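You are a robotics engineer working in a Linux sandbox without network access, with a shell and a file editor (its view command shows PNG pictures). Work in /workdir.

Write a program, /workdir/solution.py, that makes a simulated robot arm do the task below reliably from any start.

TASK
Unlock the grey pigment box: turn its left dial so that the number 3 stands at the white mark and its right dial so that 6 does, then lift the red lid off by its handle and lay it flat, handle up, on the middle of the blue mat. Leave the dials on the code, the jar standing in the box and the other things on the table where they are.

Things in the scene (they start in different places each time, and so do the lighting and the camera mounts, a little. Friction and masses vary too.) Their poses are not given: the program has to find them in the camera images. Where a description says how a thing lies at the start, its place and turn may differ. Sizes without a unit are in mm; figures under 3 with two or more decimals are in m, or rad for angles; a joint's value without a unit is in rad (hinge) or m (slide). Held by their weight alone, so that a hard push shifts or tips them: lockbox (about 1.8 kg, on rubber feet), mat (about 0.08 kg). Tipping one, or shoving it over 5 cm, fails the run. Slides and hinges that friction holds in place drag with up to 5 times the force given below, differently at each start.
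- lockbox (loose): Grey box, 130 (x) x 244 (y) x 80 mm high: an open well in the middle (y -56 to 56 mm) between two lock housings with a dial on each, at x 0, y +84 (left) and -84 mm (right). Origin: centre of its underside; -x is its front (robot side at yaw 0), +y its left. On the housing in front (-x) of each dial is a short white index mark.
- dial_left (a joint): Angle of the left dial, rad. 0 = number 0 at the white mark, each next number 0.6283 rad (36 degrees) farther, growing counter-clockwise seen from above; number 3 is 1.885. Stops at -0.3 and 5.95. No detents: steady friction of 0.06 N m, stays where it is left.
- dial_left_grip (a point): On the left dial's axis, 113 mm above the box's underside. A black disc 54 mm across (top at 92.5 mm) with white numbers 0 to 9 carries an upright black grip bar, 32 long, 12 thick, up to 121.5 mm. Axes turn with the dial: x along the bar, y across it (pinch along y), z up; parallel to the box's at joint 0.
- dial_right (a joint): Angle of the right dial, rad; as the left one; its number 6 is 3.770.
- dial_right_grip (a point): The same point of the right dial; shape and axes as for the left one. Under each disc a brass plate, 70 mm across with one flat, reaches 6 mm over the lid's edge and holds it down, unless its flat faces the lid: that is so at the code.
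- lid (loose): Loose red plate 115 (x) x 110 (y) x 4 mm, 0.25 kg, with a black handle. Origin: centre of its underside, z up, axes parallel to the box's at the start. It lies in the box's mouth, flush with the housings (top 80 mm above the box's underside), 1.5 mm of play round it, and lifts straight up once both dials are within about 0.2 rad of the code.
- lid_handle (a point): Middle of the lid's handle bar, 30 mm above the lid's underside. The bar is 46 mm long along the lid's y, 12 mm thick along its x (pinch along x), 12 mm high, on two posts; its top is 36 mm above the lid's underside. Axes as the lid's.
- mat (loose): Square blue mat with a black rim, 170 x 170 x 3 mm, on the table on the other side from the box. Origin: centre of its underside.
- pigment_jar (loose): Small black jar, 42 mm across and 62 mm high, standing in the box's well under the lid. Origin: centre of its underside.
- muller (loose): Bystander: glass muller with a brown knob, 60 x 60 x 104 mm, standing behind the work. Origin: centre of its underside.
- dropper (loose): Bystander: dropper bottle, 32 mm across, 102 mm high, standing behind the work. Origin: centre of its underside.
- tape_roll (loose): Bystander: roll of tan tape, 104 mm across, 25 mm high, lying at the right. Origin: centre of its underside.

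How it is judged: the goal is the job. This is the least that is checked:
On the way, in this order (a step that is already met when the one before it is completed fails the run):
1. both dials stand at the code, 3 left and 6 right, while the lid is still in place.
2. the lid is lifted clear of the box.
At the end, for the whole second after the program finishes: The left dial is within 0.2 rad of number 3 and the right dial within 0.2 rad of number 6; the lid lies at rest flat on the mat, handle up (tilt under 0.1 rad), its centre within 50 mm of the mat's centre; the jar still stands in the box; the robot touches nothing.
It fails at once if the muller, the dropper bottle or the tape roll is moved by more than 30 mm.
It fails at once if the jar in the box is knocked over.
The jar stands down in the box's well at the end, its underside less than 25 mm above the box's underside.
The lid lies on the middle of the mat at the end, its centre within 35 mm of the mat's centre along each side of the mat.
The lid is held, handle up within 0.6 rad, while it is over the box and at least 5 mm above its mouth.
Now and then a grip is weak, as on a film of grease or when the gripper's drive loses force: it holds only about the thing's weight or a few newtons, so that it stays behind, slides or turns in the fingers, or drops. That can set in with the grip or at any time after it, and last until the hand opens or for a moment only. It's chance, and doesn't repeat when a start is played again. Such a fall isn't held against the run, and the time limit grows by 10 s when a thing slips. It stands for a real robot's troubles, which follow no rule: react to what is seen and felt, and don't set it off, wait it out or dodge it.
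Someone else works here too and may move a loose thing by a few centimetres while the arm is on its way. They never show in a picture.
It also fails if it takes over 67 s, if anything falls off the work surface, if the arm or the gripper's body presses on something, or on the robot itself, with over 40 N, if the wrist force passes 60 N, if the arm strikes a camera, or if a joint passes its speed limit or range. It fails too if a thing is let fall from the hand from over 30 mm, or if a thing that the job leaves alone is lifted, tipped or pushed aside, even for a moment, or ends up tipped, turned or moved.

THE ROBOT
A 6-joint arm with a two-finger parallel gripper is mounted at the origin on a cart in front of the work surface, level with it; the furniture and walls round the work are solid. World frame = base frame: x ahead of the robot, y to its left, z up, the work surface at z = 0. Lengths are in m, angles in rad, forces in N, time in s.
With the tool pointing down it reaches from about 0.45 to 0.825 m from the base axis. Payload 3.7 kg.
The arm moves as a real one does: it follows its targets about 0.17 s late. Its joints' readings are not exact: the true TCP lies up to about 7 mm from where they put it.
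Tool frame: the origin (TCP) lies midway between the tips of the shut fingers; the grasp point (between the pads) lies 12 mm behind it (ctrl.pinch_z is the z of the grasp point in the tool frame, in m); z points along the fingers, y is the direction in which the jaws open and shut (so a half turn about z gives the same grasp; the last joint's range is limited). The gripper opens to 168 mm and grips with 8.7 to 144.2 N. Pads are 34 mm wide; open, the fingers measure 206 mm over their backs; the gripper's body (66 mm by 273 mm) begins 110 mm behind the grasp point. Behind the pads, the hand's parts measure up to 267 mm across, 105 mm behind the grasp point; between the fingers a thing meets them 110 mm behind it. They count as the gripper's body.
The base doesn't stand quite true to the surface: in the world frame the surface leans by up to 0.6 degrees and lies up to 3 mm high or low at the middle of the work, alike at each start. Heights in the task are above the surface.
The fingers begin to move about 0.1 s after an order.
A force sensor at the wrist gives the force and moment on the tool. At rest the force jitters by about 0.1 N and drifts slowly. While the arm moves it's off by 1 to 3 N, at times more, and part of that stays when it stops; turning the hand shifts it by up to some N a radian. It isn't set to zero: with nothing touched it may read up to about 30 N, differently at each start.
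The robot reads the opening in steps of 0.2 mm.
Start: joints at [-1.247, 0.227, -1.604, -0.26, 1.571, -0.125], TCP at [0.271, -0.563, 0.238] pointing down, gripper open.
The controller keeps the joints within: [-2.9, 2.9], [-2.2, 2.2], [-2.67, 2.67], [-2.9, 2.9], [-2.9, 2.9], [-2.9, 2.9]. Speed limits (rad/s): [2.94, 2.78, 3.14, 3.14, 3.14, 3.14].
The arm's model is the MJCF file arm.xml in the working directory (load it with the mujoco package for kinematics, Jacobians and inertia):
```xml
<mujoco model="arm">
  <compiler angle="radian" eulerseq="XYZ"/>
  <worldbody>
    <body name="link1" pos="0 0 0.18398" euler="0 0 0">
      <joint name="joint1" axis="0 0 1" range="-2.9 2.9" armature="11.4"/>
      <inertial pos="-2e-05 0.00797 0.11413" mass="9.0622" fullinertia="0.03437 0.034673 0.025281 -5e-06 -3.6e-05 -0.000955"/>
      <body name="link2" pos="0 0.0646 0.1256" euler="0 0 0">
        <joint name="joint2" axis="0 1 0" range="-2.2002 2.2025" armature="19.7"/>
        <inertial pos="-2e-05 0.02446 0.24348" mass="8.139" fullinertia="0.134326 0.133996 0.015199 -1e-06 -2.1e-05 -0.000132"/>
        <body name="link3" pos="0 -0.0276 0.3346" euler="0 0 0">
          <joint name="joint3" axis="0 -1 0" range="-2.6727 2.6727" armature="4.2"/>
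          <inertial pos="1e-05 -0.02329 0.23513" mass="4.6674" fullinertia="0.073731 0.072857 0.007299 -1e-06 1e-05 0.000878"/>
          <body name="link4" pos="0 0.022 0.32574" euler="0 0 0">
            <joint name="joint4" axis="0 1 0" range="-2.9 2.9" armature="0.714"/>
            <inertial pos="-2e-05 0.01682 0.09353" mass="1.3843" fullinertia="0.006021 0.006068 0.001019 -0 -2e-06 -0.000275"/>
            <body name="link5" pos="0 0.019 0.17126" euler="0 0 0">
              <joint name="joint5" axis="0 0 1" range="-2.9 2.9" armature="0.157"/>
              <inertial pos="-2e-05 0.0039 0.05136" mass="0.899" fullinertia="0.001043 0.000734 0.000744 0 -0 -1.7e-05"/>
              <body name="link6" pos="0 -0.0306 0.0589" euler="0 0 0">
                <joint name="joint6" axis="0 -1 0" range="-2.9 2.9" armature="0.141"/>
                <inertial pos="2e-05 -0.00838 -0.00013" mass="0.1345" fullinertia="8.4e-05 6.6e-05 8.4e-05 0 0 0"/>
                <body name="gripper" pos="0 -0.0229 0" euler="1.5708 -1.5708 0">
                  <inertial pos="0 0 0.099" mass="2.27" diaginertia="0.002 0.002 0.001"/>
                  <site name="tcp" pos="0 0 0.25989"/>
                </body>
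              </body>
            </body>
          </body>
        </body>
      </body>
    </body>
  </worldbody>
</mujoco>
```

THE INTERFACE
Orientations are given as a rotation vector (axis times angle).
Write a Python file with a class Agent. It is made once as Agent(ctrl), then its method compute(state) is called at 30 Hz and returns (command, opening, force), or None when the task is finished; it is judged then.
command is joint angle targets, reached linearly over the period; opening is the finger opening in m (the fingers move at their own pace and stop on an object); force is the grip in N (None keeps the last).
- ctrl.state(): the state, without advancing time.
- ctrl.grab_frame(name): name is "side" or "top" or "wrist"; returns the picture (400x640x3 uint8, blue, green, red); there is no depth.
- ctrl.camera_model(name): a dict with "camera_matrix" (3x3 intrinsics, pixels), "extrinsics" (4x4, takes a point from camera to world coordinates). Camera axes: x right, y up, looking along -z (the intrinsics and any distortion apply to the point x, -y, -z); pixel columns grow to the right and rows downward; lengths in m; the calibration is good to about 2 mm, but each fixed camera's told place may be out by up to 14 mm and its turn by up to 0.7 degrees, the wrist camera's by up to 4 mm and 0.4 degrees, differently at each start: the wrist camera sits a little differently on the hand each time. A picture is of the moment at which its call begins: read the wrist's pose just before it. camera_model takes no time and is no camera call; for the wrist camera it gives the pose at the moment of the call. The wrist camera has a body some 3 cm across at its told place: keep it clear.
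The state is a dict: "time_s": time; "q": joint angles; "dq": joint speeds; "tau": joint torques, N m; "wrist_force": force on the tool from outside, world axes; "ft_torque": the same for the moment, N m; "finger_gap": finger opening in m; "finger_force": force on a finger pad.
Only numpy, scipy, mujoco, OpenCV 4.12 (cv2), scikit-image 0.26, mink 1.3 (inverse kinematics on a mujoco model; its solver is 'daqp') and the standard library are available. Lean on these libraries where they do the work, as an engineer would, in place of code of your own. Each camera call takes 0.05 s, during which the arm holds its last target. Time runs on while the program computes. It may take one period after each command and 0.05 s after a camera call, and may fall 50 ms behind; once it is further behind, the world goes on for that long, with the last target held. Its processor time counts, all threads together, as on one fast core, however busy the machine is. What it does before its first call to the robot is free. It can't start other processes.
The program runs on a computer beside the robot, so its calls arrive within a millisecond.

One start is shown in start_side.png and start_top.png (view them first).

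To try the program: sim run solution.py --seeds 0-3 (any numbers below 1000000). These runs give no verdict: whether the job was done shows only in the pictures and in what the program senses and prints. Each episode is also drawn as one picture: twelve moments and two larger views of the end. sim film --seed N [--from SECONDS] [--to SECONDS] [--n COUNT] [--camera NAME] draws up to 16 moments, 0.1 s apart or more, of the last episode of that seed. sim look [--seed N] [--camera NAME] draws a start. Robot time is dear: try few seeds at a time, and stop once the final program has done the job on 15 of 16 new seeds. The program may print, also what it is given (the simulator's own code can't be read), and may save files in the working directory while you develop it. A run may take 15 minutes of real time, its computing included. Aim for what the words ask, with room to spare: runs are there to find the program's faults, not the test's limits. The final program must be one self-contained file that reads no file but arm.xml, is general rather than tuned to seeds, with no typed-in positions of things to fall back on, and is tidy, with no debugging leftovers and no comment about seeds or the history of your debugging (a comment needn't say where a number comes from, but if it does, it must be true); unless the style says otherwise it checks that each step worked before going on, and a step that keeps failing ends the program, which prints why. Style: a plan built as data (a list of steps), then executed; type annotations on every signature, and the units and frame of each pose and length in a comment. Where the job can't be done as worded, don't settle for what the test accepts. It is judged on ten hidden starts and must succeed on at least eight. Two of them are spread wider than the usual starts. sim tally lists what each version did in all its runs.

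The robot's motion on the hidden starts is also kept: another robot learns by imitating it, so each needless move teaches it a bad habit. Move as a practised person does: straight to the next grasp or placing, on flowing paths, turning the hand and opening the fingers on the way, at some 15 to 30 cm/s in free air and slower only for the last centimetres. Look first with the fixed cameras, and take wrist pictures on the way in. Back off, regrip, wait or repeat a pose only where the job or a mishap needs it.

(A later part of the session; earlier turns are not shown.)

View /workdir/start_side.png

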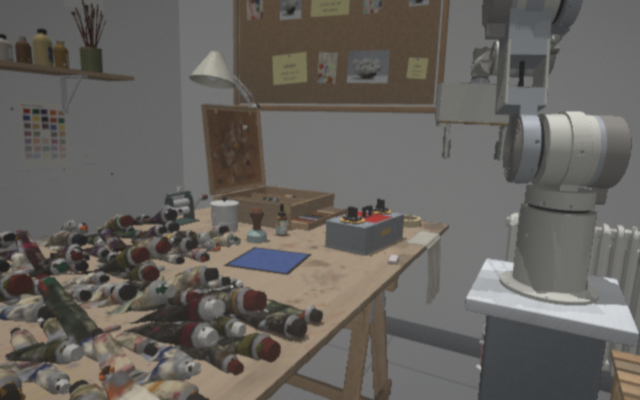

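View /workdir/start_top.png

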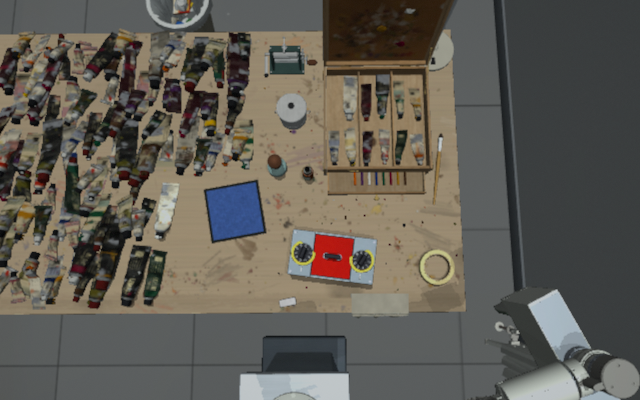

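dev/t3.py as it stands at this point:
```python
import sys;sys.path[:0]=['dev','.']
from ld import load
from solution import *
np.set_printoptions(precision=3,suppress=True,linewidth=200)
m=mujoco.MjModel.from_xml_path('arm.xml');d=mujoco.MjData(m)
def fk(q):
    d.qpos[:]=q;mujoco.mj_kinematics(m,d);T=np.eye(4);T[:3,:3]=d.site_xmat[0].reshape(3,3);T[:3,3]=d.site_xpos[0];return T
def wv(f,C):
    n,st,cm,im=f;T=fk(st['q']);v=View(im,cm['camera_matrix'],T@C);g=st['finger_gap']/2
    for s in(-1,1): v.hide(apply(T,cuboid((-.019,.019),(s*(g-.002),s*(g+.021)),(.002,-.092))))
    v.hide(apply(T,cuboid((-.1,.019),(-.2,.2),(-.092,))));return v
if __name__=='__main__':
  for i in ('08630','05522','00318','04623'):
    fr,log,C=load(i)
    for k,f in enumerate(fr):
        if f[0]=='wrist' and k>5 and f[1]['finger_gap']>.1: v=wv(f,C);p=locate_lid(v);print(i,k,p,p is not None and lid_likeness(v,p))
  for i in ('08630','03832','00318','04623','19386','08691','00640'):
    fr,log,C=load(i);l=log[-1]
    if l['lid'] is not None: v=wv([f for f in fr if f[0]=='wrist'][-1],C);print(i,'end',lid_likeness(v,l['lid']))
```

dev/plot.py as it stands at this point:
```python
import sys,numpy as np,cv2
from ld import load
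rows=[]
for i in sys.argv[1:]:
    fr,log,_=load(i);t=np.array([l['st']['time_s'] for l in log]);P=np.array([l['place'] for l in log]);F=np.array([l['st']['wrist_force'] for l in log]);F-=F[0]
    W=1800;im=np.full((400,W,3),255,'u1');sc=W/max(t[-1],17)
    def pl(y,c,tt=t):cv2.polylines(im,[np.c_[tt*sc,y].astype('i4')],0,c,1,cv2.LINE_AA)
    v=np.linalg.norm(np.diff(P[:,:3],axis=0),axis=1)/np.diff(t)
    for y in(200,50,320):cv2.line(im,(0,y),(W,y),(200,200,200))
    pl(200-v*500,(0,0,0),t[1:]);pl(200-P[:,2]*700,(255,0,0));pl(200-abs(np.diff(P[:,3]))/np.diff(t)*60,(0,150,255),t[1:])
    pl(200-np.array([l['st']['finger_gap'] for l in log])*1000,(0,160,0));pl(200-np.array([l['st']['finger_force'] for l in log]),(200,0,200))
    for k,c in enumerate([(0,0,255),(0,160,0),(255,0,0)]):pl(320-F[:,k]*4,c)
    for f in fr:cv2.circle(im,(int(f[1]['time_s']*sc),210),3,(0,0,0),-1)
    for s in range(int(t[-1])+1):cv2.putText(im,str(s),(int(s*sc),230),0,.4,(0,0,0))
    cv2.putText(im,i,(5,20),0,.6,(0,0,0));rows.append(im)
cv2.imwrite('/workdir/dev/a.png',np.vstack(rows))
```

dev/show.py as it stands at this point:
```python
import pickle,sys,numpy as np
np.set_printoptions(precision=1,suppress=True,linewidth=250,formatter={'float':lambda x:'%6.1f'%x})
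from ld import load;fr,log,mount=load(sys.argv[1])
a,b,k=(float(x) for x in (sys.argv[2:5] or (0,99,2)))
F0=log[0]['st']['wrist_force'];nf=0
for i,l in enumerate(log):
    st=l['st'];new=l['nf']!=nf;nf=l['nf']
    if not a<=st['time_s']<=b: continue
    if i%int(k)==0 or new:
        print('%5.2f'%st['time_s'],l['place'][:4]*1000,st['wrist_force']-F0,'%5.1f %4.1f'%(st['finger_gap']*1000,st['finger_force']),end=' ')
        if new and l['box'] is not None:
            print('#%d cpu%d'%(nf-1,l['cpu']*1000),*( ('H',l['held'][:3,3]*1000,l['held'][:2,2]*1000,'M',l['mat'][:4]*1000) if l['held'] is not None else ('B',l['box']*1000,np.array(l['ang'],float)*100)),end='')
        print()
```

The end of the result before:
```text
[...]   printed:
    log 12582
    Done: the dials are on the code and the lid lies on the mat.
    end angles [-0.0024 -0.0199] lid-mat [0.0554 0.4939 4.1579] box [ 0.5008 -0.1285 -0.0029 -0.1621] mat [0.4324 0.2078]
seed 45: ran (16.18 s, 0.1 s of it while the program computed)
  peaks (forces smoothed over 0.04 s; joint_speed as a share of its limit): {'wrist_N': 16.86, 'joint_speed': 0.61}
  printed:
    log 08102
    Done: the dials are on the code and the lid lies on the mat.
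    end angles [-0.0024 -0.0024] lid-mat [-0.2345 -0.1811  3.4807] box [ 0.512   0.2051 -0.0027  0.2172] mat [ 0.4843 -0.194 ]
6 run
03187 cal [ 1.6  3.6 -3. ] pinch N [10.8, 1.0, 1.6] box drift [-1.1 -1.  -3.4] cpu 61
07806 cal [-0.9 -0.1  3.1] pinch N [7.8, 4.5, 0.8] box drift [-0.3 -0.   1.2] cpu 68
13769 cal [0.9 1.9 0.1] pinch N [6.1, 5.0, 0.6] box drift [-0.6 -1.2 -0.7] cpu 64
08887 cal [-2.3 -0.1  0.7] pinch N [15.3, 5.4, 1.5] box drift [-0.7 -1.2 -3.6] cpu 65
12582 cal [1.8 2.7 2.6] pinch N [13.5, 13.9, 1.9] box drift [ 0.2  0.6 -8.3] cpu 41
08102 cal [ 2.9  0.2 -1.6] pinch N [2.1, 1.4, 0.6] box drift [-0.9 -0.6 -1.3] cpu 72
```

```bash
cd /workdir; cat > dev/bias.py <<'E'
import sys,glob,os
from t3 import *
for i in sys.argv[1:]:
    fr,log,C=load(i);F=np.array([l['st']['wrist_force'] for l in log]);ff=np.array([l['st']['finger_force'] for l in log]);o=[]
    for k in np.nonzero((ff[1:]>3)&(ff[:-1]<=3))[0]+1:
        f=(F[k-1:k+3]-F[k-4])@fk(log[k]['st']['q'])[:3,1];o.append(round(float(f[abs(f).argmax()]),1));o.append(np.round((log[k-1]['place']-log[k-1]['tgt'])[:3]*1000,1))
    c=[l for l in log if l['stage']==4][0];print(i,*o,'touch err',round((c['lid'][2]-c['box'][2]-.003)*1000,1))
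E
python dev/bias.py $(grep ' log ' dev/out.txt | awk '{print $2}') 10578 07157 22517 03294 01311 09381 04979; python dev/plot.py 03187 08887 12582; sed -n '1,/^# -* the job/p' solution.py; awk 'length>120' solution.py
```

View /workdir/dev/a.png

```text
03187 10.8 [ 0.2 -0.2  0.5] 0.6 [ 0.5 -0.   0.9] 0.8 [ 0.4 -0.1  0.9] touch err -0.7
07806 -7.8 [ 0.6 -0.4  0.6] 3.1 [0.4 0.2 0.8] -0.3 [0.4 0.1 0.7] touch err 4.9
13769 6.1 [0.4 0.2 0.8] -4.5 [0.3 0.  0.5] 0.1 [0.4 0.  0.7] touch err -0.6
08887 12.7 [0.4 0.2 1.1] 4.0 [0.4 0.2 0.7] 1.5 [0.4 0.1 0.9] touch err 0.6
12582 13.5 [ 0.4 -0.2  1. ] 13.9 [0.5 0.1 0.6] 1.8 [ 0.4 -0.2  0.9] touch err -0.3
08102 -2.1 [0.3 0.2 0.7] 1.4 [ 0.4 -0.1  0.4] 0.5 [0.3 0.2 0.7] touch err 0.0
10578 1.5 [ 0.5 -0.2  0.9] -7.1 [ 0.5 -0.1  1. ] -0.3 [ 0.4 -0.   0.6] touch err 0.6
07157 -0.9 [ 0.5 -0.1  1.1] -2.0 [ 0.6 -0.2  1.2] -0.7 [0.4 0.  0.8] touch err -1.9
22517 2.4 [0.4 0.2 1.1] 3.9 [ 0.7 -0.3  1.1] 0.1 [0.4 0.1 0.8] touch err 0.7
03294 6.9 [ 0.6 -0.   1.2] 1.0 [ 0.6 -0.2  1.2] 0.9 [ 0.5 -0.   0.9] touch err -2.9
01311 -1.1 [0.5 0.  1.1] 3.0 [ 0.5 -0.1  1.1] 0.4 [0.4 0.  0.8] touch err -0.6
09381 9.9 [0.5 0.1 1.2] 9.8 [ 0.6 -0.1  1.1] -3.8 [0.3 0.3 0.6] touch err -0.1
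04979 4.7 [ 0.4 -0.2  1. ] -4.2 [ 0.5 -0.4  1.2] 0.6 [0.6 0.1 1. ] touch err -1.6
"""Set both dials of the pigment box to the code, then lay its lid on the mat.

Units are m, rad, N and s. "World" is the robot's base frame. A Pose is a 4x4 matrix that takes points
from a thing's own frame to the world, unless a comment names other frames.
"""
from __future__ import annotations

from collections import deque
from dataclasses import dataclass
from enum import IntEnum
from typing import Any, Callable, Generator, Optional

import cv2
import mink
import mujoco
import numpy as np
from scipy.optimize import least_squares

cv2.setNumThreads(1)

Array = np.ndarray
Pose = np.ndarray
Command = tuple[Array, float, float]  # joint targets (rad), finger opening (m), grip (N)
Action = Generator[Command, None, Any]  # yields one command per control period

# The box: m, box frame (origin at the centre of its underside).
BOX_HALF = (0.065, 0.122)
BOX_TOP = 0.080
BRASS_RADIUS, BRASS_FLAT, BRASS_TOP = 0.0353, 0.022, 0.086  # BRASS_FLAT: from the axis to the flat
DISC_RADIUS, DISC_TOP = 0.027, 0.0925
BAR_RADIUS, BAR_TOP = 0.017, 0.1215
DIAL_GRIP_Z = 0.113
BAR_THICKNESS = 0.012  # of the dials' bars and of the lid's handle
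# The lid: m, lid frame (origin at the centre of its underside).
LID_HALF = (0.0575, 0.055)
LID_THICKNESS = 0.004
HANDLE_Z, HANDLE_HALF, POST_Y = 0.030, 0.023, 0.017
STEEPEST_LID = 1.1  # rad of tilt up to which a fallen lid is picked up again
# The mat: m, mat frame.
MAT_BLUE_HALF, MAT_THICKNESS = 0.080, 0.003
# The hand: m, tool frame.
FINGER_HALF_WIDTH, FINGER_THICKNESS, FINGER_LENGTH = 0.017, 0.019, 0.092
# Outline of a wide-open pad as the wrist camera sees it: x, y outward from the pad's face, z.
PAD_OUTLINE = np.array([[16, 9, 0], [16, 0, 0], [14, 0, 0], [0, 5.8, 0], [-13, 0, 0], [-16, 0, 0],
                        [-16, 0, -25]]) / 1000


@dataclass(frozen=True)
class Dial:
    name: str
    y: float  # m, its axis in the box frame
    code: float  # rad, joint angle at which the wanted number stands at the mark


LEFT = Dial("left", 0.084, 3 * np.pi / 5)
RIGHT = Dial("right", -0.084, 6 * np.pi / 5)
DIALS = (LEFT, RIGHT)
DIAL_MID_TRAVEL = (-0.3 + 5.95) / 2  # rad, halfway between the stops


# ---------------------------------------------------------------- geometry

def wrap(angle: Any, period: float = 2 * np.pi) -> Any:
    """The equivalent angle (rad) nearest to zero."""
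    return (angle + period / 2) % period - period / 2


def to_pose(place: Array) -> Pose:
    """Pose of a place: x, y, z (m), yaw about z, then tilt as a rotation vector in x and y (rad)."""
    pose = np.eye(4)
    pose[:3, :3] = cv2.Rodrigues(np.array([place[4], place[5], 0.0]))[0] \
        @ cv2.Rodrigues(np.array([0.0, 0.0, place[3]]))[0]
    pose[:3, 3] = place[:3]
    return pose


def to_place(pose: Pose) -> Array:
    """The inverse of to_pose."""
    x, y, z = pose[:3, 2]
    tilt = np.array([-y, x, 0.0]) / np.sinc(np.arccos(np.clip(z, -1, 1)) / np.pi)
    level = cv2.Rodrigues(-tilt)[0] @ pose[:3, :3]
    return np.r_[pose[:3, 3], np.arctan2(level[1, 0], level[0, 0]), tilt[:2]]


def apply(pose: Pose, points: Any) -> Array:
    """Points (m, last axis xyz) taken through a pose."""
    return np.asarray(points) @ pose[:3, :3].T + pose[:3, 3]


def cuboid(xs: Any, ys: Any, zs: Any) -> Array:
    """Corners (m) of an axis-parallel block, in the frame of its bounds."""
    return np.array([[x, y, z] for x in xs for y in ys for z in zs])


def trace(corners: Array, spacing: float) -> tuple[Array, Array]:
    """Points (m) along a polyline, clear of its corners, and the unit tangents there."""
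    points, tangents = [], []
    for start, end in zip(corners[:-1], corners[1:]):
        length = np.linalg.norm(end - start)
        share = np.linspace(0, 1, int(length / spacing) + 1)[1:-1, None]
        points.append(start + share * (end - start))
        tangents.append(np.tile((end - start) / length, (len(share), 1)))
    return np.vstack(points), np.vstack(tangents)


def lid_outline(z: float) -> tuple[Array, Array]:
    """The lid's edge, counter-clockwise from above, at height z (m) in the lid or box frame."""
    x, y = LID_HALF
    return trace(np.array([[x, y, z], [-x, y, z], [-x, -y, z], [x, -y, z], [x, y, z]]), 0.005)


# ---------------------------------------------------------------- vision

class View:
    """One picture, its camera, and the pixels that the robot or its load hide."""

    def __init__(self, image: Array, matrix: Array, pose: Pose) -> None:
        self.matrix = matrix  # intrinsics, pixels
        self.pose = pose  # camera to world
        self.hidden = np.zeros(image.shape[:2], np.uint8)
        blue, green, red = cv2.split(image.astype(np.float32))
        self.brightness = (blue + green + red) / 3
        # Colour differences place an edge without bias; as ratios they are the same in light and shadow.
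        self.strength = {"red": red - green, "brass": green - blue, "blue": blue - red}
        self.mask = {"red": red - green > 0.55 * red + 6,
                     "brass": green - blue > 0.27 * red + 3,
                     "blue": blue - red > 0.38 * blue + 3}

    def project(self, points: Array) -> Array:
        """Pixels (column, row) of world points (m)."""
        local = (points - self.pose[:3, 3]) @ self.pose[:3, :3] * [1, -1, -1]
        return local[..., :2] / np.maximum(local[..., 2:], 1e-3) * np.diag(self.matrix)[:2] + self.matrix[:2, 2]

    def unproject(self, pixels: Array, z: float) -> Array:
        """World points (m) at height z that the pixels show."""
        flat = (pixels - self.matrix[:2, 2]) / np.diag(self.matrix)[:2]
        rays = np.c_[flat[:, 0], -flat[:, 1], -np.ones(len(flat))] @ self.pose[:3, :3].T
        return self.pose[:3, 3] + rays * (z - self.pose[2, 3]) / rays[:, 2:]

    def hide(self, corners: Array) -> None:
        """Mark the convex body with these world corners (m) as being in the way."""
        cv2.fillConvexPoly(self.hidden, cv2.convexHull(self.project(corners).round().astype(np.int32)), 1)

    def sample(self, layer: Array, pixels: Array, outside: float = 0.0) -> Array:
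        """Interpolated values of an image layer at a 2-D array of pixels."""
        return cv2.remap(layer.astype(np.float32, copy=False), pixels.astype(np.float32), None,
                         cv2.INTER_LINEAR, borderValue=outside)

    def evidence(self, colour: str, points: Array) -> Array:
        """For a 2-D array of world points (m): 1 where the colour shows, -1 where not, 0 where hidden."""
        pixels = self.project(points)
        return (2 * self.sample(self.mask[colour], pixels) - 1) * (1 - self.sample(self.hidden, pixels, 1.0))

    def find_edges(self, colour: Optional[str], points: Array, tangents: Array,
                   reach: float) -> tuple[Array, Array, Array]:
        """Look for a patch's edge within reach (pixels) of world points (m) on its expected outline.

        The outline runs counter-clockwise in the picture; colour None stands for a dark patch.
        Returns the pixels of the edge, the outward normals and which points found an edge.
        """
        step, margin = 0.5, 3  # pixels, samples
        pixels = self.project(points)
        along = self.project(points + 1e-3 * tangents) - pixels
        normals = along[:, ::-1] * [-1, 1] / (np.linalg.norm(along, axis=1, keepdims=True) + 1e-9)
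        offsets = np.arange(-reach - margin * step, reach + (margin + 0.5) * step, step)
        lines = pixels[:, None] + offsets[:, None] * normals[:, None]
        profile = self.sample(self.strength[colour] if colour else -self.brightness, lines)
        drop = -np.gradient(cv2.blur(profile, (3, 1)), axis=1)
        usable = self.sample(self.hidden, lines, 1.0) < 0.01
        allowed = usable[:, :-2 * margin] & usable[:, 2 * margin:]
        if colour:
            inside = self.sample(self.mask[colour], lines) > 0.5
            allowed &= inside[:, :-2 * margin] & ~inside[:, 2 * margin:]
        rows = np.arange(len(points))
        best = np.argmax(drop[:, margin:-margin] * allowed, axis=1)
        before, peak, after = (drop[rows, best + margin + shift] for shift in (-1, 0, 1))
        found = allowed[rows, best] & (peak > 1.5) & (peak >= np.maximum(before, after))
        fine = step * (after - before) / (2 * np.maximum(2 * peak - before - after, 1e-6))
        return pixels + (offsets[best + margin] + fine * found)[:, None] * normals, normals, found


Outline = tuple[Optional[str], Array, Array]  # colour, world points (m), tangents


def fit_outlines(view: View, model: Callable[[Array], list[Outline]], start: Array, expected: Array,
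                 spread: Array, reaches: tuple[float, ...]) -> tuple[Array, Array, int]:
    """Fit a model's parameters to the edges in a view, with a prior of expected +- spread.

    Returns the parameters, their standard errors and the number of edge points that agree.
    """
    noise = 0.5  # pixels
    scaled = (start - expected) / spread
    for reach in reaches:
        edges = [view.find_edges(*outline, reach) for outline in model(expected + scaled * spread)]
        pixels, normals, found = (np.concatenate(part) for part in zip(*edges))

        def residuals(trial: Array) -> Array:
            points = np.vstack([outline[1] for outline in model(expected + trial * spread)])
            misses = np.sum((view.project(points) - pixels) * normals, axis=1)
            return np.r_[misses[found] / noise, trial]

        result = least_squares(residuals, scaled, loss="soft_l1", f_scale=reach / 4, max_nfev=5)
        scaled = result.x
    errors = spread * np.sqrt(np.diag(np.linalg.pinv(result.jac.T @ result.jac + 1e-3 * np.eye(len(start)))))
    return expected + scaled * spread, errors, int(np.sum(np.abs(result.fun[:-len(start)]) < 2.0))


def calibrate_wrist(image: Array, matrix: Array, told: Pose, gap: float) -> Pose:
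    """The wrist camera's pose in the tool frame, corrected by where it sees the wide-open pads (gap in m)."""
    view = View(image, matrix, told)
    right = PAD_OUTLINE + [0, gap / 2, 0]
    sides = trace(right, 0.0012), trace((right * [1, -1, 1])[::-1], 0.0012)
    points, tangents = (np.vstack(part) for part in zip(*sides))

    def model(shift: Array) -> list[Outline]:
        return [(None, apply(to_pose(np.r_[shift, 0, 0]), points), tangents)]

    shift, _, agreeing = fit_outlines(view, model, np.zeros(4), np.zeros(4),
                                      np.array([0.003, 0.003, 0.003, 0.005]), (9, 4, 2))
    if agreeing < len(points) / 2:
        return told
    return np.linalg.inv(to_pose(np.r_[shift, 0, 0])) @ told


Shape = dict[str, Callable[[Array, Array], Array]]  # colour -> is (x, y) (m, own frame) of that colour?
LID_SHAPE: Shape = {"red": lambda x, y: (abs(x) < LID_HALF[0]) & (abs(y) < LID_HALF[1])}
OPEN_BOX_SHAPE: Shape = {"brass": lambda x, y: abs(np.hypot(x, abs(y) - LEFT.y) - 0.031) < 0.005}
MAT_SHAPE: Shape = {"blue": lambda x, y: (abs(x) < MAT_BLUE_HALF) & (abs(y) < MAT_BLUE_HALF)}


def match_shape(view: View, shape: Shape, near: Array, z: float, reach: float, turn: float) -> tuple[Array, float]:
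    """Search the level plane at world height z (m) for a shape, within reach (m) and turn (rad) of a place.

    Where a partial view leaves the place open, the nearest one wins. Returns the place and the share of
    the shape's main colour that shows there.
    """
    cell, half = 0.003, 41  # m, cells
    steps = int(reach / cell)
    axis = np.arange(-half - steps, half + steps + 1, dtype=np.float32) * cell
    x, y = np.meshgrid(axis, axis, indexing="ij")
    plane = np.dstack([near[0] + x, near[1] + y, np.full_like(x, z)])
    evidence = np.dstack([view.evidence(colour, plane) for colour in shape])
    weights = np.where(evidence > 0, 3 * evidence, evidence)
    x, y = x[steps:-steps, steps:-steps], y[steps:-steps, steps:-steps]
    remoteness = np.hypot(*np.mgrid[-steps:steps + 1, -steps:steps + 1]).astype(np.float32)
    candidates = []
    for yaw in near[3] + np.linspace(-turn, turn, 2 * int(np.ceil(turn / 0.1)) + 1):
        cos, sin = np.cos(yaw), np.sin(yaw)
        template = np.dstack([inside(cos * x + sin * y, cos * y - sin * x) for inside in shape.values()])
        scores = cv2.matchTemplate(weights, template.astype(np.float32), cv2.TM_CCORR)
        _, score, _, (j, i) = cv2.minMaxLoc(scores - remoteness)
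        candidates.append((score - 80 * abs(yaw - near[3]), i, j, yaw, template[..., 0]))
    _, i, j, yaw, main = max(candidates, key=lambda candidate: candidate[0])
    shown = np.mean(evidence[i:i + len(main), j:j + len(main), 0][main] > 0)
    return np.array([near[0] + (i - steps) * cell, near[1] + (j - steps) * cell, near[2], yaw, 0, 0]), shown


def largest_patch(view: View, colour: str, z: float, least: int) -> Optional[Array]:
    """World x, y (m) of the largest patch of a colour near the robot, at height z (m) and of least pixels or more."""
    _, _, stats, centres = cv2.connectedComponentsWithStats(view.mask[colour].astype(np.uint8))
    spots = view.unproject(centres[1:], z)[:, :2]
    areas = stats[1:, cv2.CC_STAT_AREA] * (np.linalg.norm(spots, axis=1) < 0.95)
    return spots[np.argmax(areas)] if np.any(areas >= least) else None


def flat_bearing(dial: Dial, angle: float) -> float:
    """Direction (rad, box frame) that the brass plate's flat faces at a joint angle; at the code, the lid's."""
    return angle - dial.code - np.sign(dial.y) * np.pi / 2


def behind_knob(view: View, box_pose: Pose, dial: Dial, points: Array) -> Array:
    """Which world points (m) on a brass plate the dial's own disc and bar hide from the camera."""
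    to_box = np.linalg.inv(box_pose)
    local, eye = apply(to_box, points) - [0, dial.y, 0], apply(to_box, view.pose[:3, 3]) - [0, dial.y, 0]
    hidden = np.zeros(len(points), bool)
    for radius, z in ((DISC_RADIUS, BRASS_TOP), (DISC_RADIUS, DISC_TOP), (BAR_RADIUS, BAR_TOP - 0.01),
                      (BAR_RADIUS, BAR_TOP)):
        crossing = local + (eye - local) * (z - BRASS_TOP) / (eye[2] - BRASS_TOP)
        hidden |= np.hypot(crossing[:, 0], crossing[:, 1]) < radius + 0.001
    return hidden


def read_dial(view: View, box_pose: Pose, dial: Dial) -> Optional[float]:
    """A dial's joint angle (rad) from the gap that the flat leaves in its brass ring; None if unclear."""
    bearings = np.radians(np.arange(0, 360, 2.0))
    angles = DIAL_MID_TRAVEL + np.radians(np.arange(-180, 180, 1.0))
    facing = np.cos(bearings - flat_bearing(dial, angles)[:, None])
    score, seen = np.zeros(len(angles)), 0.0
    for radius in (0.030, 0.0315, 0.033):
        ring = apply(box_pose, np.c_[radius * np.cos(bearings), dial.y + radius * np.sin(bearings),
                                     np.full_like(bearings, BRASS_TOP)])
        evidence = view.evidence("brass", ring[None])[0] * ~behind_knob(view, box_pose, dial, ring)
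        score += np.clip((BRASS_FLAT - radius * facing) / 0.0015, -1, 1) @ evidence
        seen += np.abs(evidence).sum()
    best = np.argmax(score)
    rival = score[np.abs(wrap(angles - angles[best])) > 0.12].max()
    return float(angles[best]) if score[best] > 0.6 * seen and score[best] - rival > 11 else None


def rigid_model(outlines: list[Outline]) -> Callable[[Array], list[Outline]]:
    """A model that sets outlines, given in a thing's own frame, at a place in the world."""
    def model(place: Array) -> list[Outline]:
        pose = to_pose(place)
        return [(colour, apply(pose, points), tangents @ pose[:3, :3].T) for colour, points, tangents in outlines]
    return model


def locate_box(view: View, near: Array, reach: float, turn: float, z_spread: float, closed: bool) -> Optional[Array]:
    """The box's place (world), within reach (m) and turn (rad) of a guess; None if it is unclear.

    z_spread (m) is how far its height may differ from the guess.
    """
    bearings = np.radians(np.arange(0, 360, 7.5))
    outward = np.c_[np.cos(bearings), np.sin(bearings), 0 * bearings]
    outlines = [("brass", BRASS_RADIUS * outward + [0, dial.y, BRASS_TOP], np.cross([0, 0, 1], outward))
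                for dial in DIALS]
    shape = OPEN_BOX_SHAPE
    if closed:
        points, tangents = lid_outline(BOX_TOP)
        clear = np.abs(points[:, 0]) > 0.028  # the brass plates cover the rest
        outlines.append(("red", points[clear], tangents[clear]))
        shape = {**LID_SHAPE, **OPEN_BOX_SHAPE}
    start, shown = match_shape(view, shape, near, near[2] + (BOX_TOP if closed else BRASS_TOP), reach, turn)
    if shown < 0.2:
        return None
    place, errors, agreeing = fit_outlines(view, rigid_model(outlines), start, start,
                                           np.array([0.02, 0.02, z_spread, 0.1, 0.005, 0.005]), (7, 2.5))
    return place if agreeing >= (45 if closed else 30) and errors[3] < 0.01 else None


def locate_mat(view: View, near: Array, reach: float, turn: float) -> Optional[Array]:
    """The mat's place (world), within reach (m) and turn (rad) of a guess; None if too little of it shows."""
    place, shown = match_shape(view, MAT_SHAPE, near, near[2] + MAT_THICKNESS, reach, turn)
    return place if shown > 0.03 else None


def lid_likeness(view: View, place: Array) -> float:
    """How well, from -1 to 1, a lid at a place (world) explains the red plate, its border and its handle."""
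    outline, _ = lid_outline(LID_THICKNESS)
    handle = cuboid((-0.002, 0.002), np.linspace(-0.8, 0.8, 9) * HANDLE_HALF, (HANDLE_Z,))
    feet = cuboid((-0.002, 0.002), (-POST_Y, POST_Y), (LID_THICKNESS,))
    scores = []
    for points, sign in ((outline * [0.85, 0.85, 1], 1), (outline * [1.1, 1.1, 1], -1), (handle, -1), (feet, -1)):
        evidence = view.evidence("red", apply(to_pose(place), points)[None])
        scores.append(sign * evidence.sum() / (np.abs(evidence).sum() + 1e-6))
    return min(scores)


def refine_lid(view: View, near: Array) -> Optional[Array]:
    """The lid's place (world) from its edges, given a guess good to about a centimetre; None if unclear."""
    model = rigid_model([("red", *lid_outline(LID_THICKNESS))])
    place, errors, agreeing = fit_outlines(view, model, near, near,
                                           np.array([0.01, 0.01, 0.01, 0.1, 0.1, 0.1]), (16, 6, 2.5))
    return place if agreeing >= 30 and errors[2] < 0.003 and lid_likeness(view, place) > 0.4 else None


def locate_lid(view: View) -> Optional[Array]:
    """The place (world) of a lid that lies anyhow, handle up, in plain view; None if there is none."""
    contours, _ = cv2.findContours(view.mask["red"].astype(np.uint8), cv2.RETR_EXTERNAL, cv2.CHAIN_APPROX_NONE)
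    pieces = [contour for contour in contours if cv2.contourArea(contour) > 600]
    if not pieces:
        return None
    quad = cv2.approxPolyN(cv2.convexHull(np.vstack(pieces)), 4).reshape(-1, 2).astype(float)
    x, y = LID_HALF
    corners = np.array([[x, y, 0], [-x, y, 0], [-x, -y, 0], [x, -y, 0]])
    places = []
    for pixels in (np.roll(quad[::order], shift, axis=0) for order in (1, -1) for shift in (0, 1)):
        _, turns, shifts, _ = cv2.solvePnPGeneric(corners, np.ascontiguousarray(pixels), view.matrix, None,
                                                  flags=cv2.SOLVEPNP_IPPE)
        for turn, shift in zip(turns, shifts):
            seen = np.eye(4)  # the lid's top face in OpenCV's camera frame
            seen[:3, :3], seen[:3, 3] = cv2.Rodrigues(turn)[0], shift.ravel()
            pose = view.pose @ np.diag([1, -1, -1, 1]) @ seen @ to_pose(np.array([0, 0, -LID_THICKNESS, 0, 0, 0]))
            if pose[2, 2] > np.cos(STEEPEST_LID):
                places.append(refine_lid(view, to_place(pose)))
    return max((place for place in places if place is not None),
               key=lambda place: lid_likeness(view, place), default=None)


# ---------------------------------------------------------------- motion

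PERIOD = 1 / 30  # s
CAMERA_TIME = 0.05  # s for which a camera call holds the arm's target
LAG = 0.17  # s by which the arm follows its targets
RAMP = 0.4  # s that a stroke takes to reach its speed, and to stop
TRAVEL_SPEED, LOWER_SPEED, NEAR_SPEED, TOUCH_SPEED = 0.27, 0.18, 0.11, 0.014  # m/s
TURN_SPEED = 1.4  # rad/s
COMPLIANCE = 0.0003  # m/s per N
WRIST_RANGE = 2.5  # rad that the last joint may turn either way, which keeps the camera from under the forearm
POINT_DOWN = np.diag([1.0, -1.0, -1.0, 1.0])  # tool frame to the frame of its place
ALL, HEIGHT, ACROSS = np.ones(6), np.eye(6)[2], 1 - np.eye(6)[2]  # which coordinates of a place a move changes


@dataclass(frozen=True)
class Stroke:
    """A smooth change of place. Strokes that overlap in time add up to one flowing path."""
    change: Array  # m and rad, world
    start: float  # s
    cruise: float  # s that it would take at full speed

    @property
    def end(self) -> float:
        return self.start + self.cruise + RAMP

    def remaining(self, time: float) -> Array:
        """The part of the change still to come at a time (s)."""
        def ramped(elapsed: float) -> float:
            share = min(max(elapsed / RAMP, 0.0), 1.0)
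            return RAMP * (share ** 3 - share ** 4 / 2) + max(elapsed - RAMP, 0.0)
        elapsed = time - self.start
        return self.change * (1 - (ramped(elapsed) - ramped(elapsed - self.cruise)) / self.cruise)


class Arm:
    """Moves the hand between places: the TCP's position and the turn of the hand from pointing down (world)."""

    def __init__(self, ctrl: Any) -> None:
        model = mujoco.MjModel.from_xml_path("arm.xml")
        self.commanded, self.measured = mink.Configuration(model), mink.Configuration(model)
        self.task = mink.FrameTask("tcp", "site", position_cost=1.0, orientation_cost=0.3, lm_damping=1e-4)
        self.limits = [mink.ConfigurationLimit(model),
                       mink.VelocityLimit(model, {model.joint(i).name: 0.06 for i in range(model.njnt)})]
        self.ctrl = ctrl
        self.state = ctrl.state()
        self.forces = deque([self.force], maxlen=8)  # N, world, of the last periods
        self.commanded.update(self.state["q"])
        self.goal = self.place()  # where the hand will be once all strokes are over
        self.strokes: list[Stroke] = []
        self.opening, self.grip = self.state["finger_gap"], 30.0  # m, N

    @property
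    def time(self) -> float:
        return self.state["time_s"]

    @property
    def gap(self) -> float:
        return self.state["finger_gap"]

    @property
    def force(self) -> Array:
        return self.state["wrist_force"]

    def sense(self, state: dict[str, Any]) -> None:
        self.state = state
        self.forces.append(self.force)

    def jolt(self) -> Array:
        """The sudden part of the wrist force (N, world), free of the sensor's offset and drift."""
        return self.force - np.median(self.forces, axis=0)

    def tool(self) -> Pose:
        """The tool frame's pose by the joints' readings."""
        self.measured.update(self.state["q"])
        return self.measured.get_transform_frame_to_world("tcp", "site").as_matrix()

    def place(self) -> Array:
        place, bearing = to_place(self.tool() @ POINT_DOWN), self.state["q"][0]
        place[3] = bearing + wrap(place[3] - bearing)
        return place

    def target(self, time: float) -> Array:
        """The place on the planned path at a time (s)."""
        return self.goal - sum((stroke.remaining(time) for stroke in self.strokes), np.zeros(6))

    def way_left(self, ahead: float = 0.0) -> float:
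        """How far (m) the planned path is from its goal, ahead (s) from now; a turn counts at the fingers' backs."""
        way = self.goal - self.target(self.time + ahead)
        return max(np.linalg.norm(way[:3]), 0.04 * np.linalg.norm(way[3:]))

    def move(self, place: Array, speed: float, axes: Array = ALL, delay: float = 0.0) -> Stroke:
        """Add a stroke that brings the goal's chosen coordinates to a place, at a speed (m/s), after a delay (s)."""
        change = (place - self.goal) * axes
        cruise = max(np.linalg.norm(change[:3]) / speed, np.linalg.norm(change[3:]) / TURN_SPEED, 0.05)
        self.goal = self.goal + change
        self.strokes = [stroke for stroke in self.strokes if stroke.end > self.time]
        self.strokes.append(Stroke(change, self.time + delay, cruise))
        return self.strokes[-1]

    def halt(self, at_once: bool = False) -> None:
        """Drop the planned path; at_once also drops the way by which the arm lags behind it."""
        self.goal, self.strokes = self.place() if at_once else self.target(self.time), []

    def give_way(self, force: Array) -> None:
        """For one period, let the path drift with a sideways force (N, world) so that nothing is strained."""
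        size = np.linalg.norm(force[:2])
        if size > 3.0:
            self.goal[:2] += force[:2] / size * min(size - 3.0, 15.0) * COMPLIANCE * PERIOD

    def command(self, lead: float = 0.0) -> Command:
        """The command for the coming period, aimed lead (s) farther along the path."""
        self.task.set_target(mink.SE3.from_matrix(to_pose(self.target(self.time + PERIOD + lead)) @ POINT_DOWN))
        for _ in range(3):
            step = mink.solve_ik(self.commanded, [self.task], 1.0, "daqp", 1e-8, limits=self.limits)
            self.commanded.integrate_inplace(step, 1.0)
        return self.commanded.q, self.opening, self.grip

    def moving(self) -> bool:
        return any(stroke.end + LAG > self.time for stroke in self.strokes)

    def run_while(self, condition: Callable[[], bool], limit: float = 8.0) -> Action:
        """Follow the path while a condition holds, for at most limit (s)."""
        deadline = self.time + limit
        while condition() and self.time < deadline:
            yield self.command()


def within_wrist_range(yaw: float, spot: Array) -> float:
    """The nearest hand yaw (rad, world) that the last joint allows over a spot (m, world)."""
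    bearing = np.arctan2(spot[1], spot[0])
    return float(np.clip(yaw, bearing - WRIST_RANGE, bearing + WRIST_RANGE))


def pick_half_turns(grasp: Array, present: float, turn: float) -> float:
    """What to add to a grasp's yaw (rad) to be nearest to the present yaw and have room to turn on."""
    def cost(extra: float) -> float:
        ends = grasp[3] + extra + np.array([0.0, turn])
        excess = [abs(yaw - within_wrist_range(yaw, grasp)) for yaw in ends]
        return abs(ends[0] - present) + 100 * excess[0] + 10 * excess[1]
    return min(np.pi * np.arange(-4, 5), key=cost)


# ---------------------------------------------------------------- the job
```

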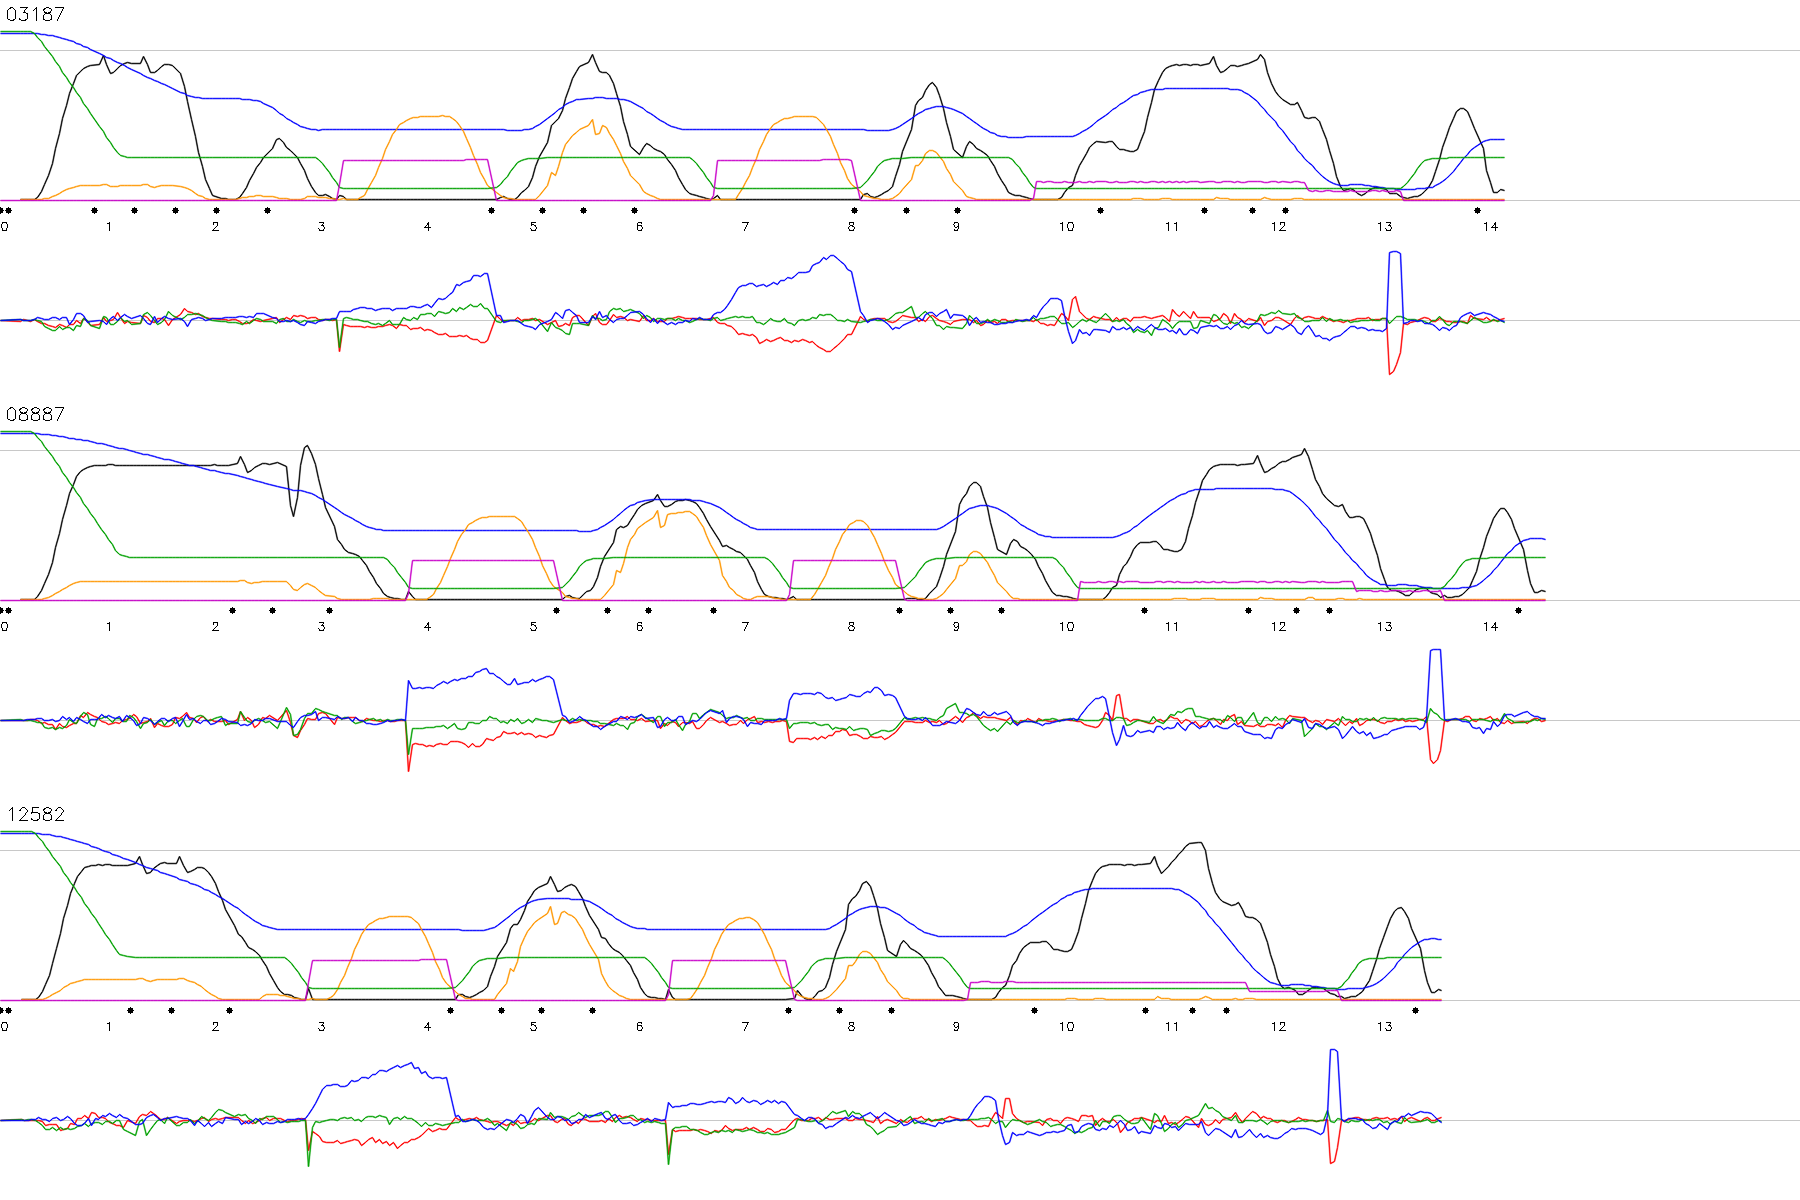

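```bash
cd /workdir; python dev/show.py 07806 13.3 14.5 1;  python dev/show.py 03187 0 3 30; cat > dev/t5.py <<'E'
from t3 import *
import solution,glob,os
of=solution.fit_outlines;om=solution.match_shape;info=[]
def f(*a):r=of(*a);info.append((r[2],round(r[1][3],4)));return r
def g(*a):r=om(*a);info.append((r[0][[0,1,3]],round(float(r[1]),2)));return r
solution.fit_outlines=f;solution.match_shape=g
for p in sorted(glob.glob('dev/logs/*')):
    i=os.path.basename(p)[:5];fr,log,C=load(i);prev=None
    for l in log:
        if l['fr'] and prev is not None and l['lid'] is None and l['held'] is None and l['fr'][-1][0]=='wrist':
            info.clear();r=locate_box(wv(l['fr'][-1],C),prev,.07,.3,.005,True)
            if r is None or info[1][0]<55:print(i,l['nf']-1,round(l['st']['time_s'],2),r is not None,info)
        prev=l['box']
fr,log,C=load('03187');cv2.imwrite('dev/a.png',np.vstack([np.hstack([fr[k][3] for k in r]) for r in((2,3),(4,5))]))
E
python dev/t5.py
```

View /workdir/dev/a.png

```text
13.30 [ 497.4 -245.4  108.2 -1423.7] [  -1.2   -1.0   -3.1]  12.0 18.0 
13.33 [ 498.1 -248.6  102.5 -1423.8] [  -0.8   -2.4   -3.0]  12.0 18.0 
13.37 [ 498.7 -250.9   96.7 -1423.8] [   0.5   -3.0   -1.6]  12.0 18.0 
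13.45 [ 500.0 -253.2   81.8 -1423.1] [  -0.5   -1.7   -2.0]  12.0 18.0 #16 cpu28 H [   0.4   -0.1   16.7] [  -7.9  -26.2] M [ 502.3 -250.7   -3.5  196.3]
13.48 [ 500.5 -253.4   75.5 -1422.8] [   0.5   -2.3   -2.3]  12.0 18.0 
13.52 [ 500.4 -253.2   69.2 -1422.5] [  -1.0   -1.0   -3.5]  12.0 18.0 
13.55 [ 500.4 -252.8   63.2 -1422.1] [  -1.2   -0.8   -2.7]  12.0 18.0 
13.58 [ 500.8 -252.7   57.7 -1421.5] [  -0.4   -0.3   -2.5]  12.0 18.0 
13.62 [ 501.2 -252.6   52.3 -1420.9] [  -0.5    0.1   -1.7]  12.0  9.0 
13.65 [ 501.5 -252.4   46.9 -1420.4] [   0.0   -0.5   -3.0]  12.0  9.0 
13.68 [ 501.5 -252.1   41.6 -1420.2] [   0.6   -0.5   -3.3]  12.0  9.0 
13.72 [ 501.3 -251.8   36.6 -1420.1] [   0.9    0.1   -3.0]  12.0  9.0 
13.75 [ 501.0 -251.5   32.1 -1420.1] [   0.4   -0.2   -3.9]  12.0  9.0 
13.78 [ 500.7 -251.2   28.4 -1420.1] [   0.2   -0.0   -3.4]  12.0  9.0 
13.82 [ 500.5 -251.0   25.4 -1420.2] [  -0.2   -0.1   -4.3]  12.0  9.0 
13.85 [ 500.5 -251.0   23.3 -1420.3] [   0.2   -0.8   -5.1]  12.0  9.0 
13.88 [ 500.6 -250.9   21.9 -1420.2] [  -0.8   -0.4   -4.4]  12.0  9.0 
13.92 [ 500.9 -251.0   21.2 -1420.1] [  -0.2   -0.1   -3.8]  12.0  9.0 
13.95 [ 501.4 -251.2   21.0 -1420.0] [  -1.0   -1.1   -1.2]  12.0  9.0 
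13.98 [ 501.9 -251.4   21.1 -1419.8] [  -1.9   -1.0   -0.3]  12.0  9.0 
14.02 [ 502.4 -251.5   21.3 -1419.6] [  -1.3   -0.5   -0.6]  12.0  9.0 
14.05 [ 502.6 -251.6   21.3 -1419.5] [  -1.8   -0.0    0.2]  12.0  9.0 
14.08 [ 502.7 -251.6   21.3 -1419.4] [  -1.7   -1.3   -0.0]  12.0  9.0 
14.12 [ 502.7 -251.6   21.4 -1419.4] [  -0.7   -0.7   -0.3]  13.7  0.0 
14.15 [ 502.8 -251.6   21.5 -1419.4] [  -0.4   -0.5    0.2]  17.2  0.0 
14.18 [ 502.7 -251.5   21.6 -1419.4] [  -0.1   -0.1    0.1]  21.6  0.0 
14.22 [ 502.6 -251.5   21.7 -1419.4] [  -0.3   -0.1    0.3]  26.4  0.0 
14.25 [ 502.5 -251.4   21.8 -1419.4] [  -0.3   -0.3    0.0]  31.5  0.0 
14.28 [ 502.2 -251.2   22.0 -1419.4] [  -0.6   -0.4    0.0]  36.3  0.0 
14.32 [ 501.9 -251.0   22.3 -1419.4] [  -0.3   -1.1   -0.1]  39.2  0.0 
14.35 [ 501.4 -250.7   22.8 -1419.4] [  -0.7   -0.6   -0.8]  40.5  0.0 
14.38 [ 501.0 -250.4   23.9 -1419.4] [  -1.0   -0.8   -0.5]  41.3  0.0 
14.42 [ 500.6 -250.1   25.6 -1419.4] [  -0.7   -0.4   -1.8]  41.7  0.0 
14.45 [ 500.4 -250.0   28.3 -1419.4] [  -1.2   -0.2   -2.0]  41.9  0.0 
14.48 [ 500.4 -250.0   31.8 -1419.4] [  -1.1    0.2   -2.4]  41.9  0.0 
 0.00 [ 271.0 -562.6  237.6 -1122.0] [   0.0    0.0    0.0] 168.1  0.0 
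 0.19 [ 271.0 -562.6  237.6 -1122.0] [  -0.3    0.0    0.1] 168.1  0.0 #1 cpu74 B [ 477.7 -208.4   -0.0 -223.2    7.4    1.4] [ 298.2  254.6]
 0.94 [ 329.5 -478.8  208.9 -1028.3] [  -1.0   -2.1   -0.1]  73.3  0.0 #2 cpu24 B [ 477.7 -208.4   -0.0 -223.2    7.4    1.4] [ 298.2  254.6]
 1.21 [ 368.6 -422.2  189.4 -965.0] [  -0.3   -0.0    1.0]  42.7  0.0 
 1.32 [ 386.1 -397.0  180.8 -936.9] [  -0.9   -0.8    1.2]  42.1  0.0 #3 cpu32 B [ 477.7 -208.4   -0.0 -223.2    7.4    1.4] [ 298.2  254.6]
 1.71 [ 441.7 -316.8  154.0 -846.4] [   1.4    0.0    0.3]  42.1  0.0 #4 cpu55 B [ 477.7 -208.4   -0.0 -223.2    7.4    1.4] [ 298.2  254.6]
 2.09 [ 458.8 -292.1  144.5 -820.3] [   0.1   -0.3    0.5]  42.1  0.0 #5 cpu52 B [ 492.0 -197.1   -2.0 -232.8    5.1    1.1] [ 298.2  252.8]
 2.36 [ 460.7 -290.4  143.3 -826.5] [  -0.6   -0.9    0.8]  42.1  0.0 
 2.58 [ 470.8 -282.5  131.5 -839.7] [   0.3   -0.3    0.7]  42.1  0.0 #6 cpu34 B [ 492.4 -197.1   -2.4 -233.6    2.0    1.4] [ 298.2  254.6]
00318 2 2.23 False [(array([ 0.524,  0.158, -0.07 ]), 0.0)]
00318 3 2.58 False [(array([ 0.527,  0.161, -0.07 ]), 0.14)]
00318 4 2.93 False [(array([ 0.527,  0.158, -0.07 ]), 0.41), (44, np.float64(0.0024))]
00640 2 2.17 False [(array([ 0.547,  0.135, -0.205]), 0.0)]
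00640 3 2.52 False [(array([ 0.538,  0.126, -0.305]), 0.03)]
00640 4 2.87 True [(array([ 0.532,  0.126, -0.205]), 0.25), (47, np.float64(0.0027))]
01311 2 1.72 False [(array([ 0.565,  0.016, -0.158]), 0.13)]
03187 2 0.94 False [(array([ 0.502, -0.193, -0.323]), 0.02)]
03187 3 1.32 False [(array([ 0.496, -0.193, -0.223]), 0.24), (43, np.float64(0.0032))]
03187 4 1.71 False [(array([ 0.493, -0.193, -0.223]), 0.45), (42, np.float64(0.0028))]
03294 2 1.47 False [(array([ 0.476, -0.06 ,  0.01 ]), 0.09)]
03765 2 2.08 False [(array([ 0.548,  0.116, -0.05 ]), 0.1)]
03765 4 2.91 True [(array([0.539, 0.112, 0.032]), 0.48), (46, np.float64(0.0026))]
03765 5 3.29 True [(array([0.537, 0.112, 0.033]), 0.35), (50, np.float64(0.0023))]
03832 2 1.07 False [(array([ 0.553, -0.237, -0.112]), 0.2), (43, np.float64(0.0043))]
03832 4 1.77 True [(array([ 0.553, -0.235, -0.118]), 0.35), (45, np.float64(0.0025))]
03832 5 2.15 True [(array([ 0.553, -0.234, -0.118]), 0.24), (51, np.float64(0.0023))]
04623 2 1.0 False [(array([ 0.469, -0.18 , -0.231]), 0.05)]
04979 2 1.17 False [(array([ 0.551, -0.193, -0.182]), 0.1)]
04979 4 2.0 True [(array([ 0.542, -0.195, -0.097]), 0.3), (54, np.float64(0.0024))]
05522 2 1.89 False [(array([ 0.505,  0.06 , -0.279]), 0.14)]
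07157 2 1.63 False [(array([ 0.557, -0.046,  0.171]), 0.36), (41, np.float64(0.0046))]
07806 2 2.28 False [(array([0.453, 0.201, 0.164]), 0.0)]
07806 3 2.67 False [(array([0.453, 0.201, 0.164]), 0.19)]
07806 4 3.05 True [(array([0.453, 0.198, 0.164]), 0.41), (54, np.float64(0.0022))]
08102 2 2.4 False [(array([0.531, 0.21 , 0.031]), 0.12)]
08630 2 1.07 True [(array([ 0.513, -0.212,  0.133]), 0.27), (53, np.float64(0.0038))]
08691 2 1.5 True [(array([ 0.565, -0.091,  0.026]), 0.32), (47, np.float64(0.0047))]
08887 2 2.24 False [(array([ 0.534,  0.15 , -0.023]), 0.14)]
08887 3 2.62 True [(array([0.519, 0.147, 0.177]), 0.48), (46, np.float64(0.0036))]
09381 2 2.35 False [(array([0.551, 0.192, 0.097]), 0.11)]
09381 3 2.73 True [(array([0.548, 0.189, 0.097]), 0.48), (54, np.float64(0.0024))]
09381 4 3.18 True [(array([0.549, 0.19 , 0.095]), 0.45), (51, np.float64(0.0023))]
10578 2 2.23 False [(array([ 0.568,  0.161, -0.207]), 0.0)]
10578 3 2.62 False [(array([ 0.556,  0.14 , -0.307]), 0.1)]
10578 4 3.0 True [(array([ 0.55 ,  0.143, -0.207]), 0.28), (50, np.float64(0.0033))]
12582 2 1.28 False [(array([ 0.51 , -0.123, -0.238]), 0.1)]
13769 2 2.15 False [(array([ 0.519,  0.154, -0.005]), 0.19)]
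18422 2 1.32 False [(array([ 0.557, -0.142,  0.014]), 0.11)]
18422 3 1.71 True [(array([ 0.557, -0.145,  0.014]), 0.33), (45, np.float64(0.003))]
18422 4 2.16 True [(array([ 0.554, -0.147, -0.007]), 0.36), (54, np.float64(0.0027))]
19386 2 2.22 False [(array([ 0.51 ,  0.175, -0.206]), 0.0)]
19386 3 2.57 False [(array([ 0.51 ,  0.175, -0.206]), 0.21), (41, np.float64(0.0027))]
19386 4 2.92 True [(array([ 0.51 ,  0.172, -0.206]), 0.51), (51, np.float64(0.0023))]
22517 2 2.35 False [(array([ 0.53 ,  0.217, -0.304]), 0.15)]
```

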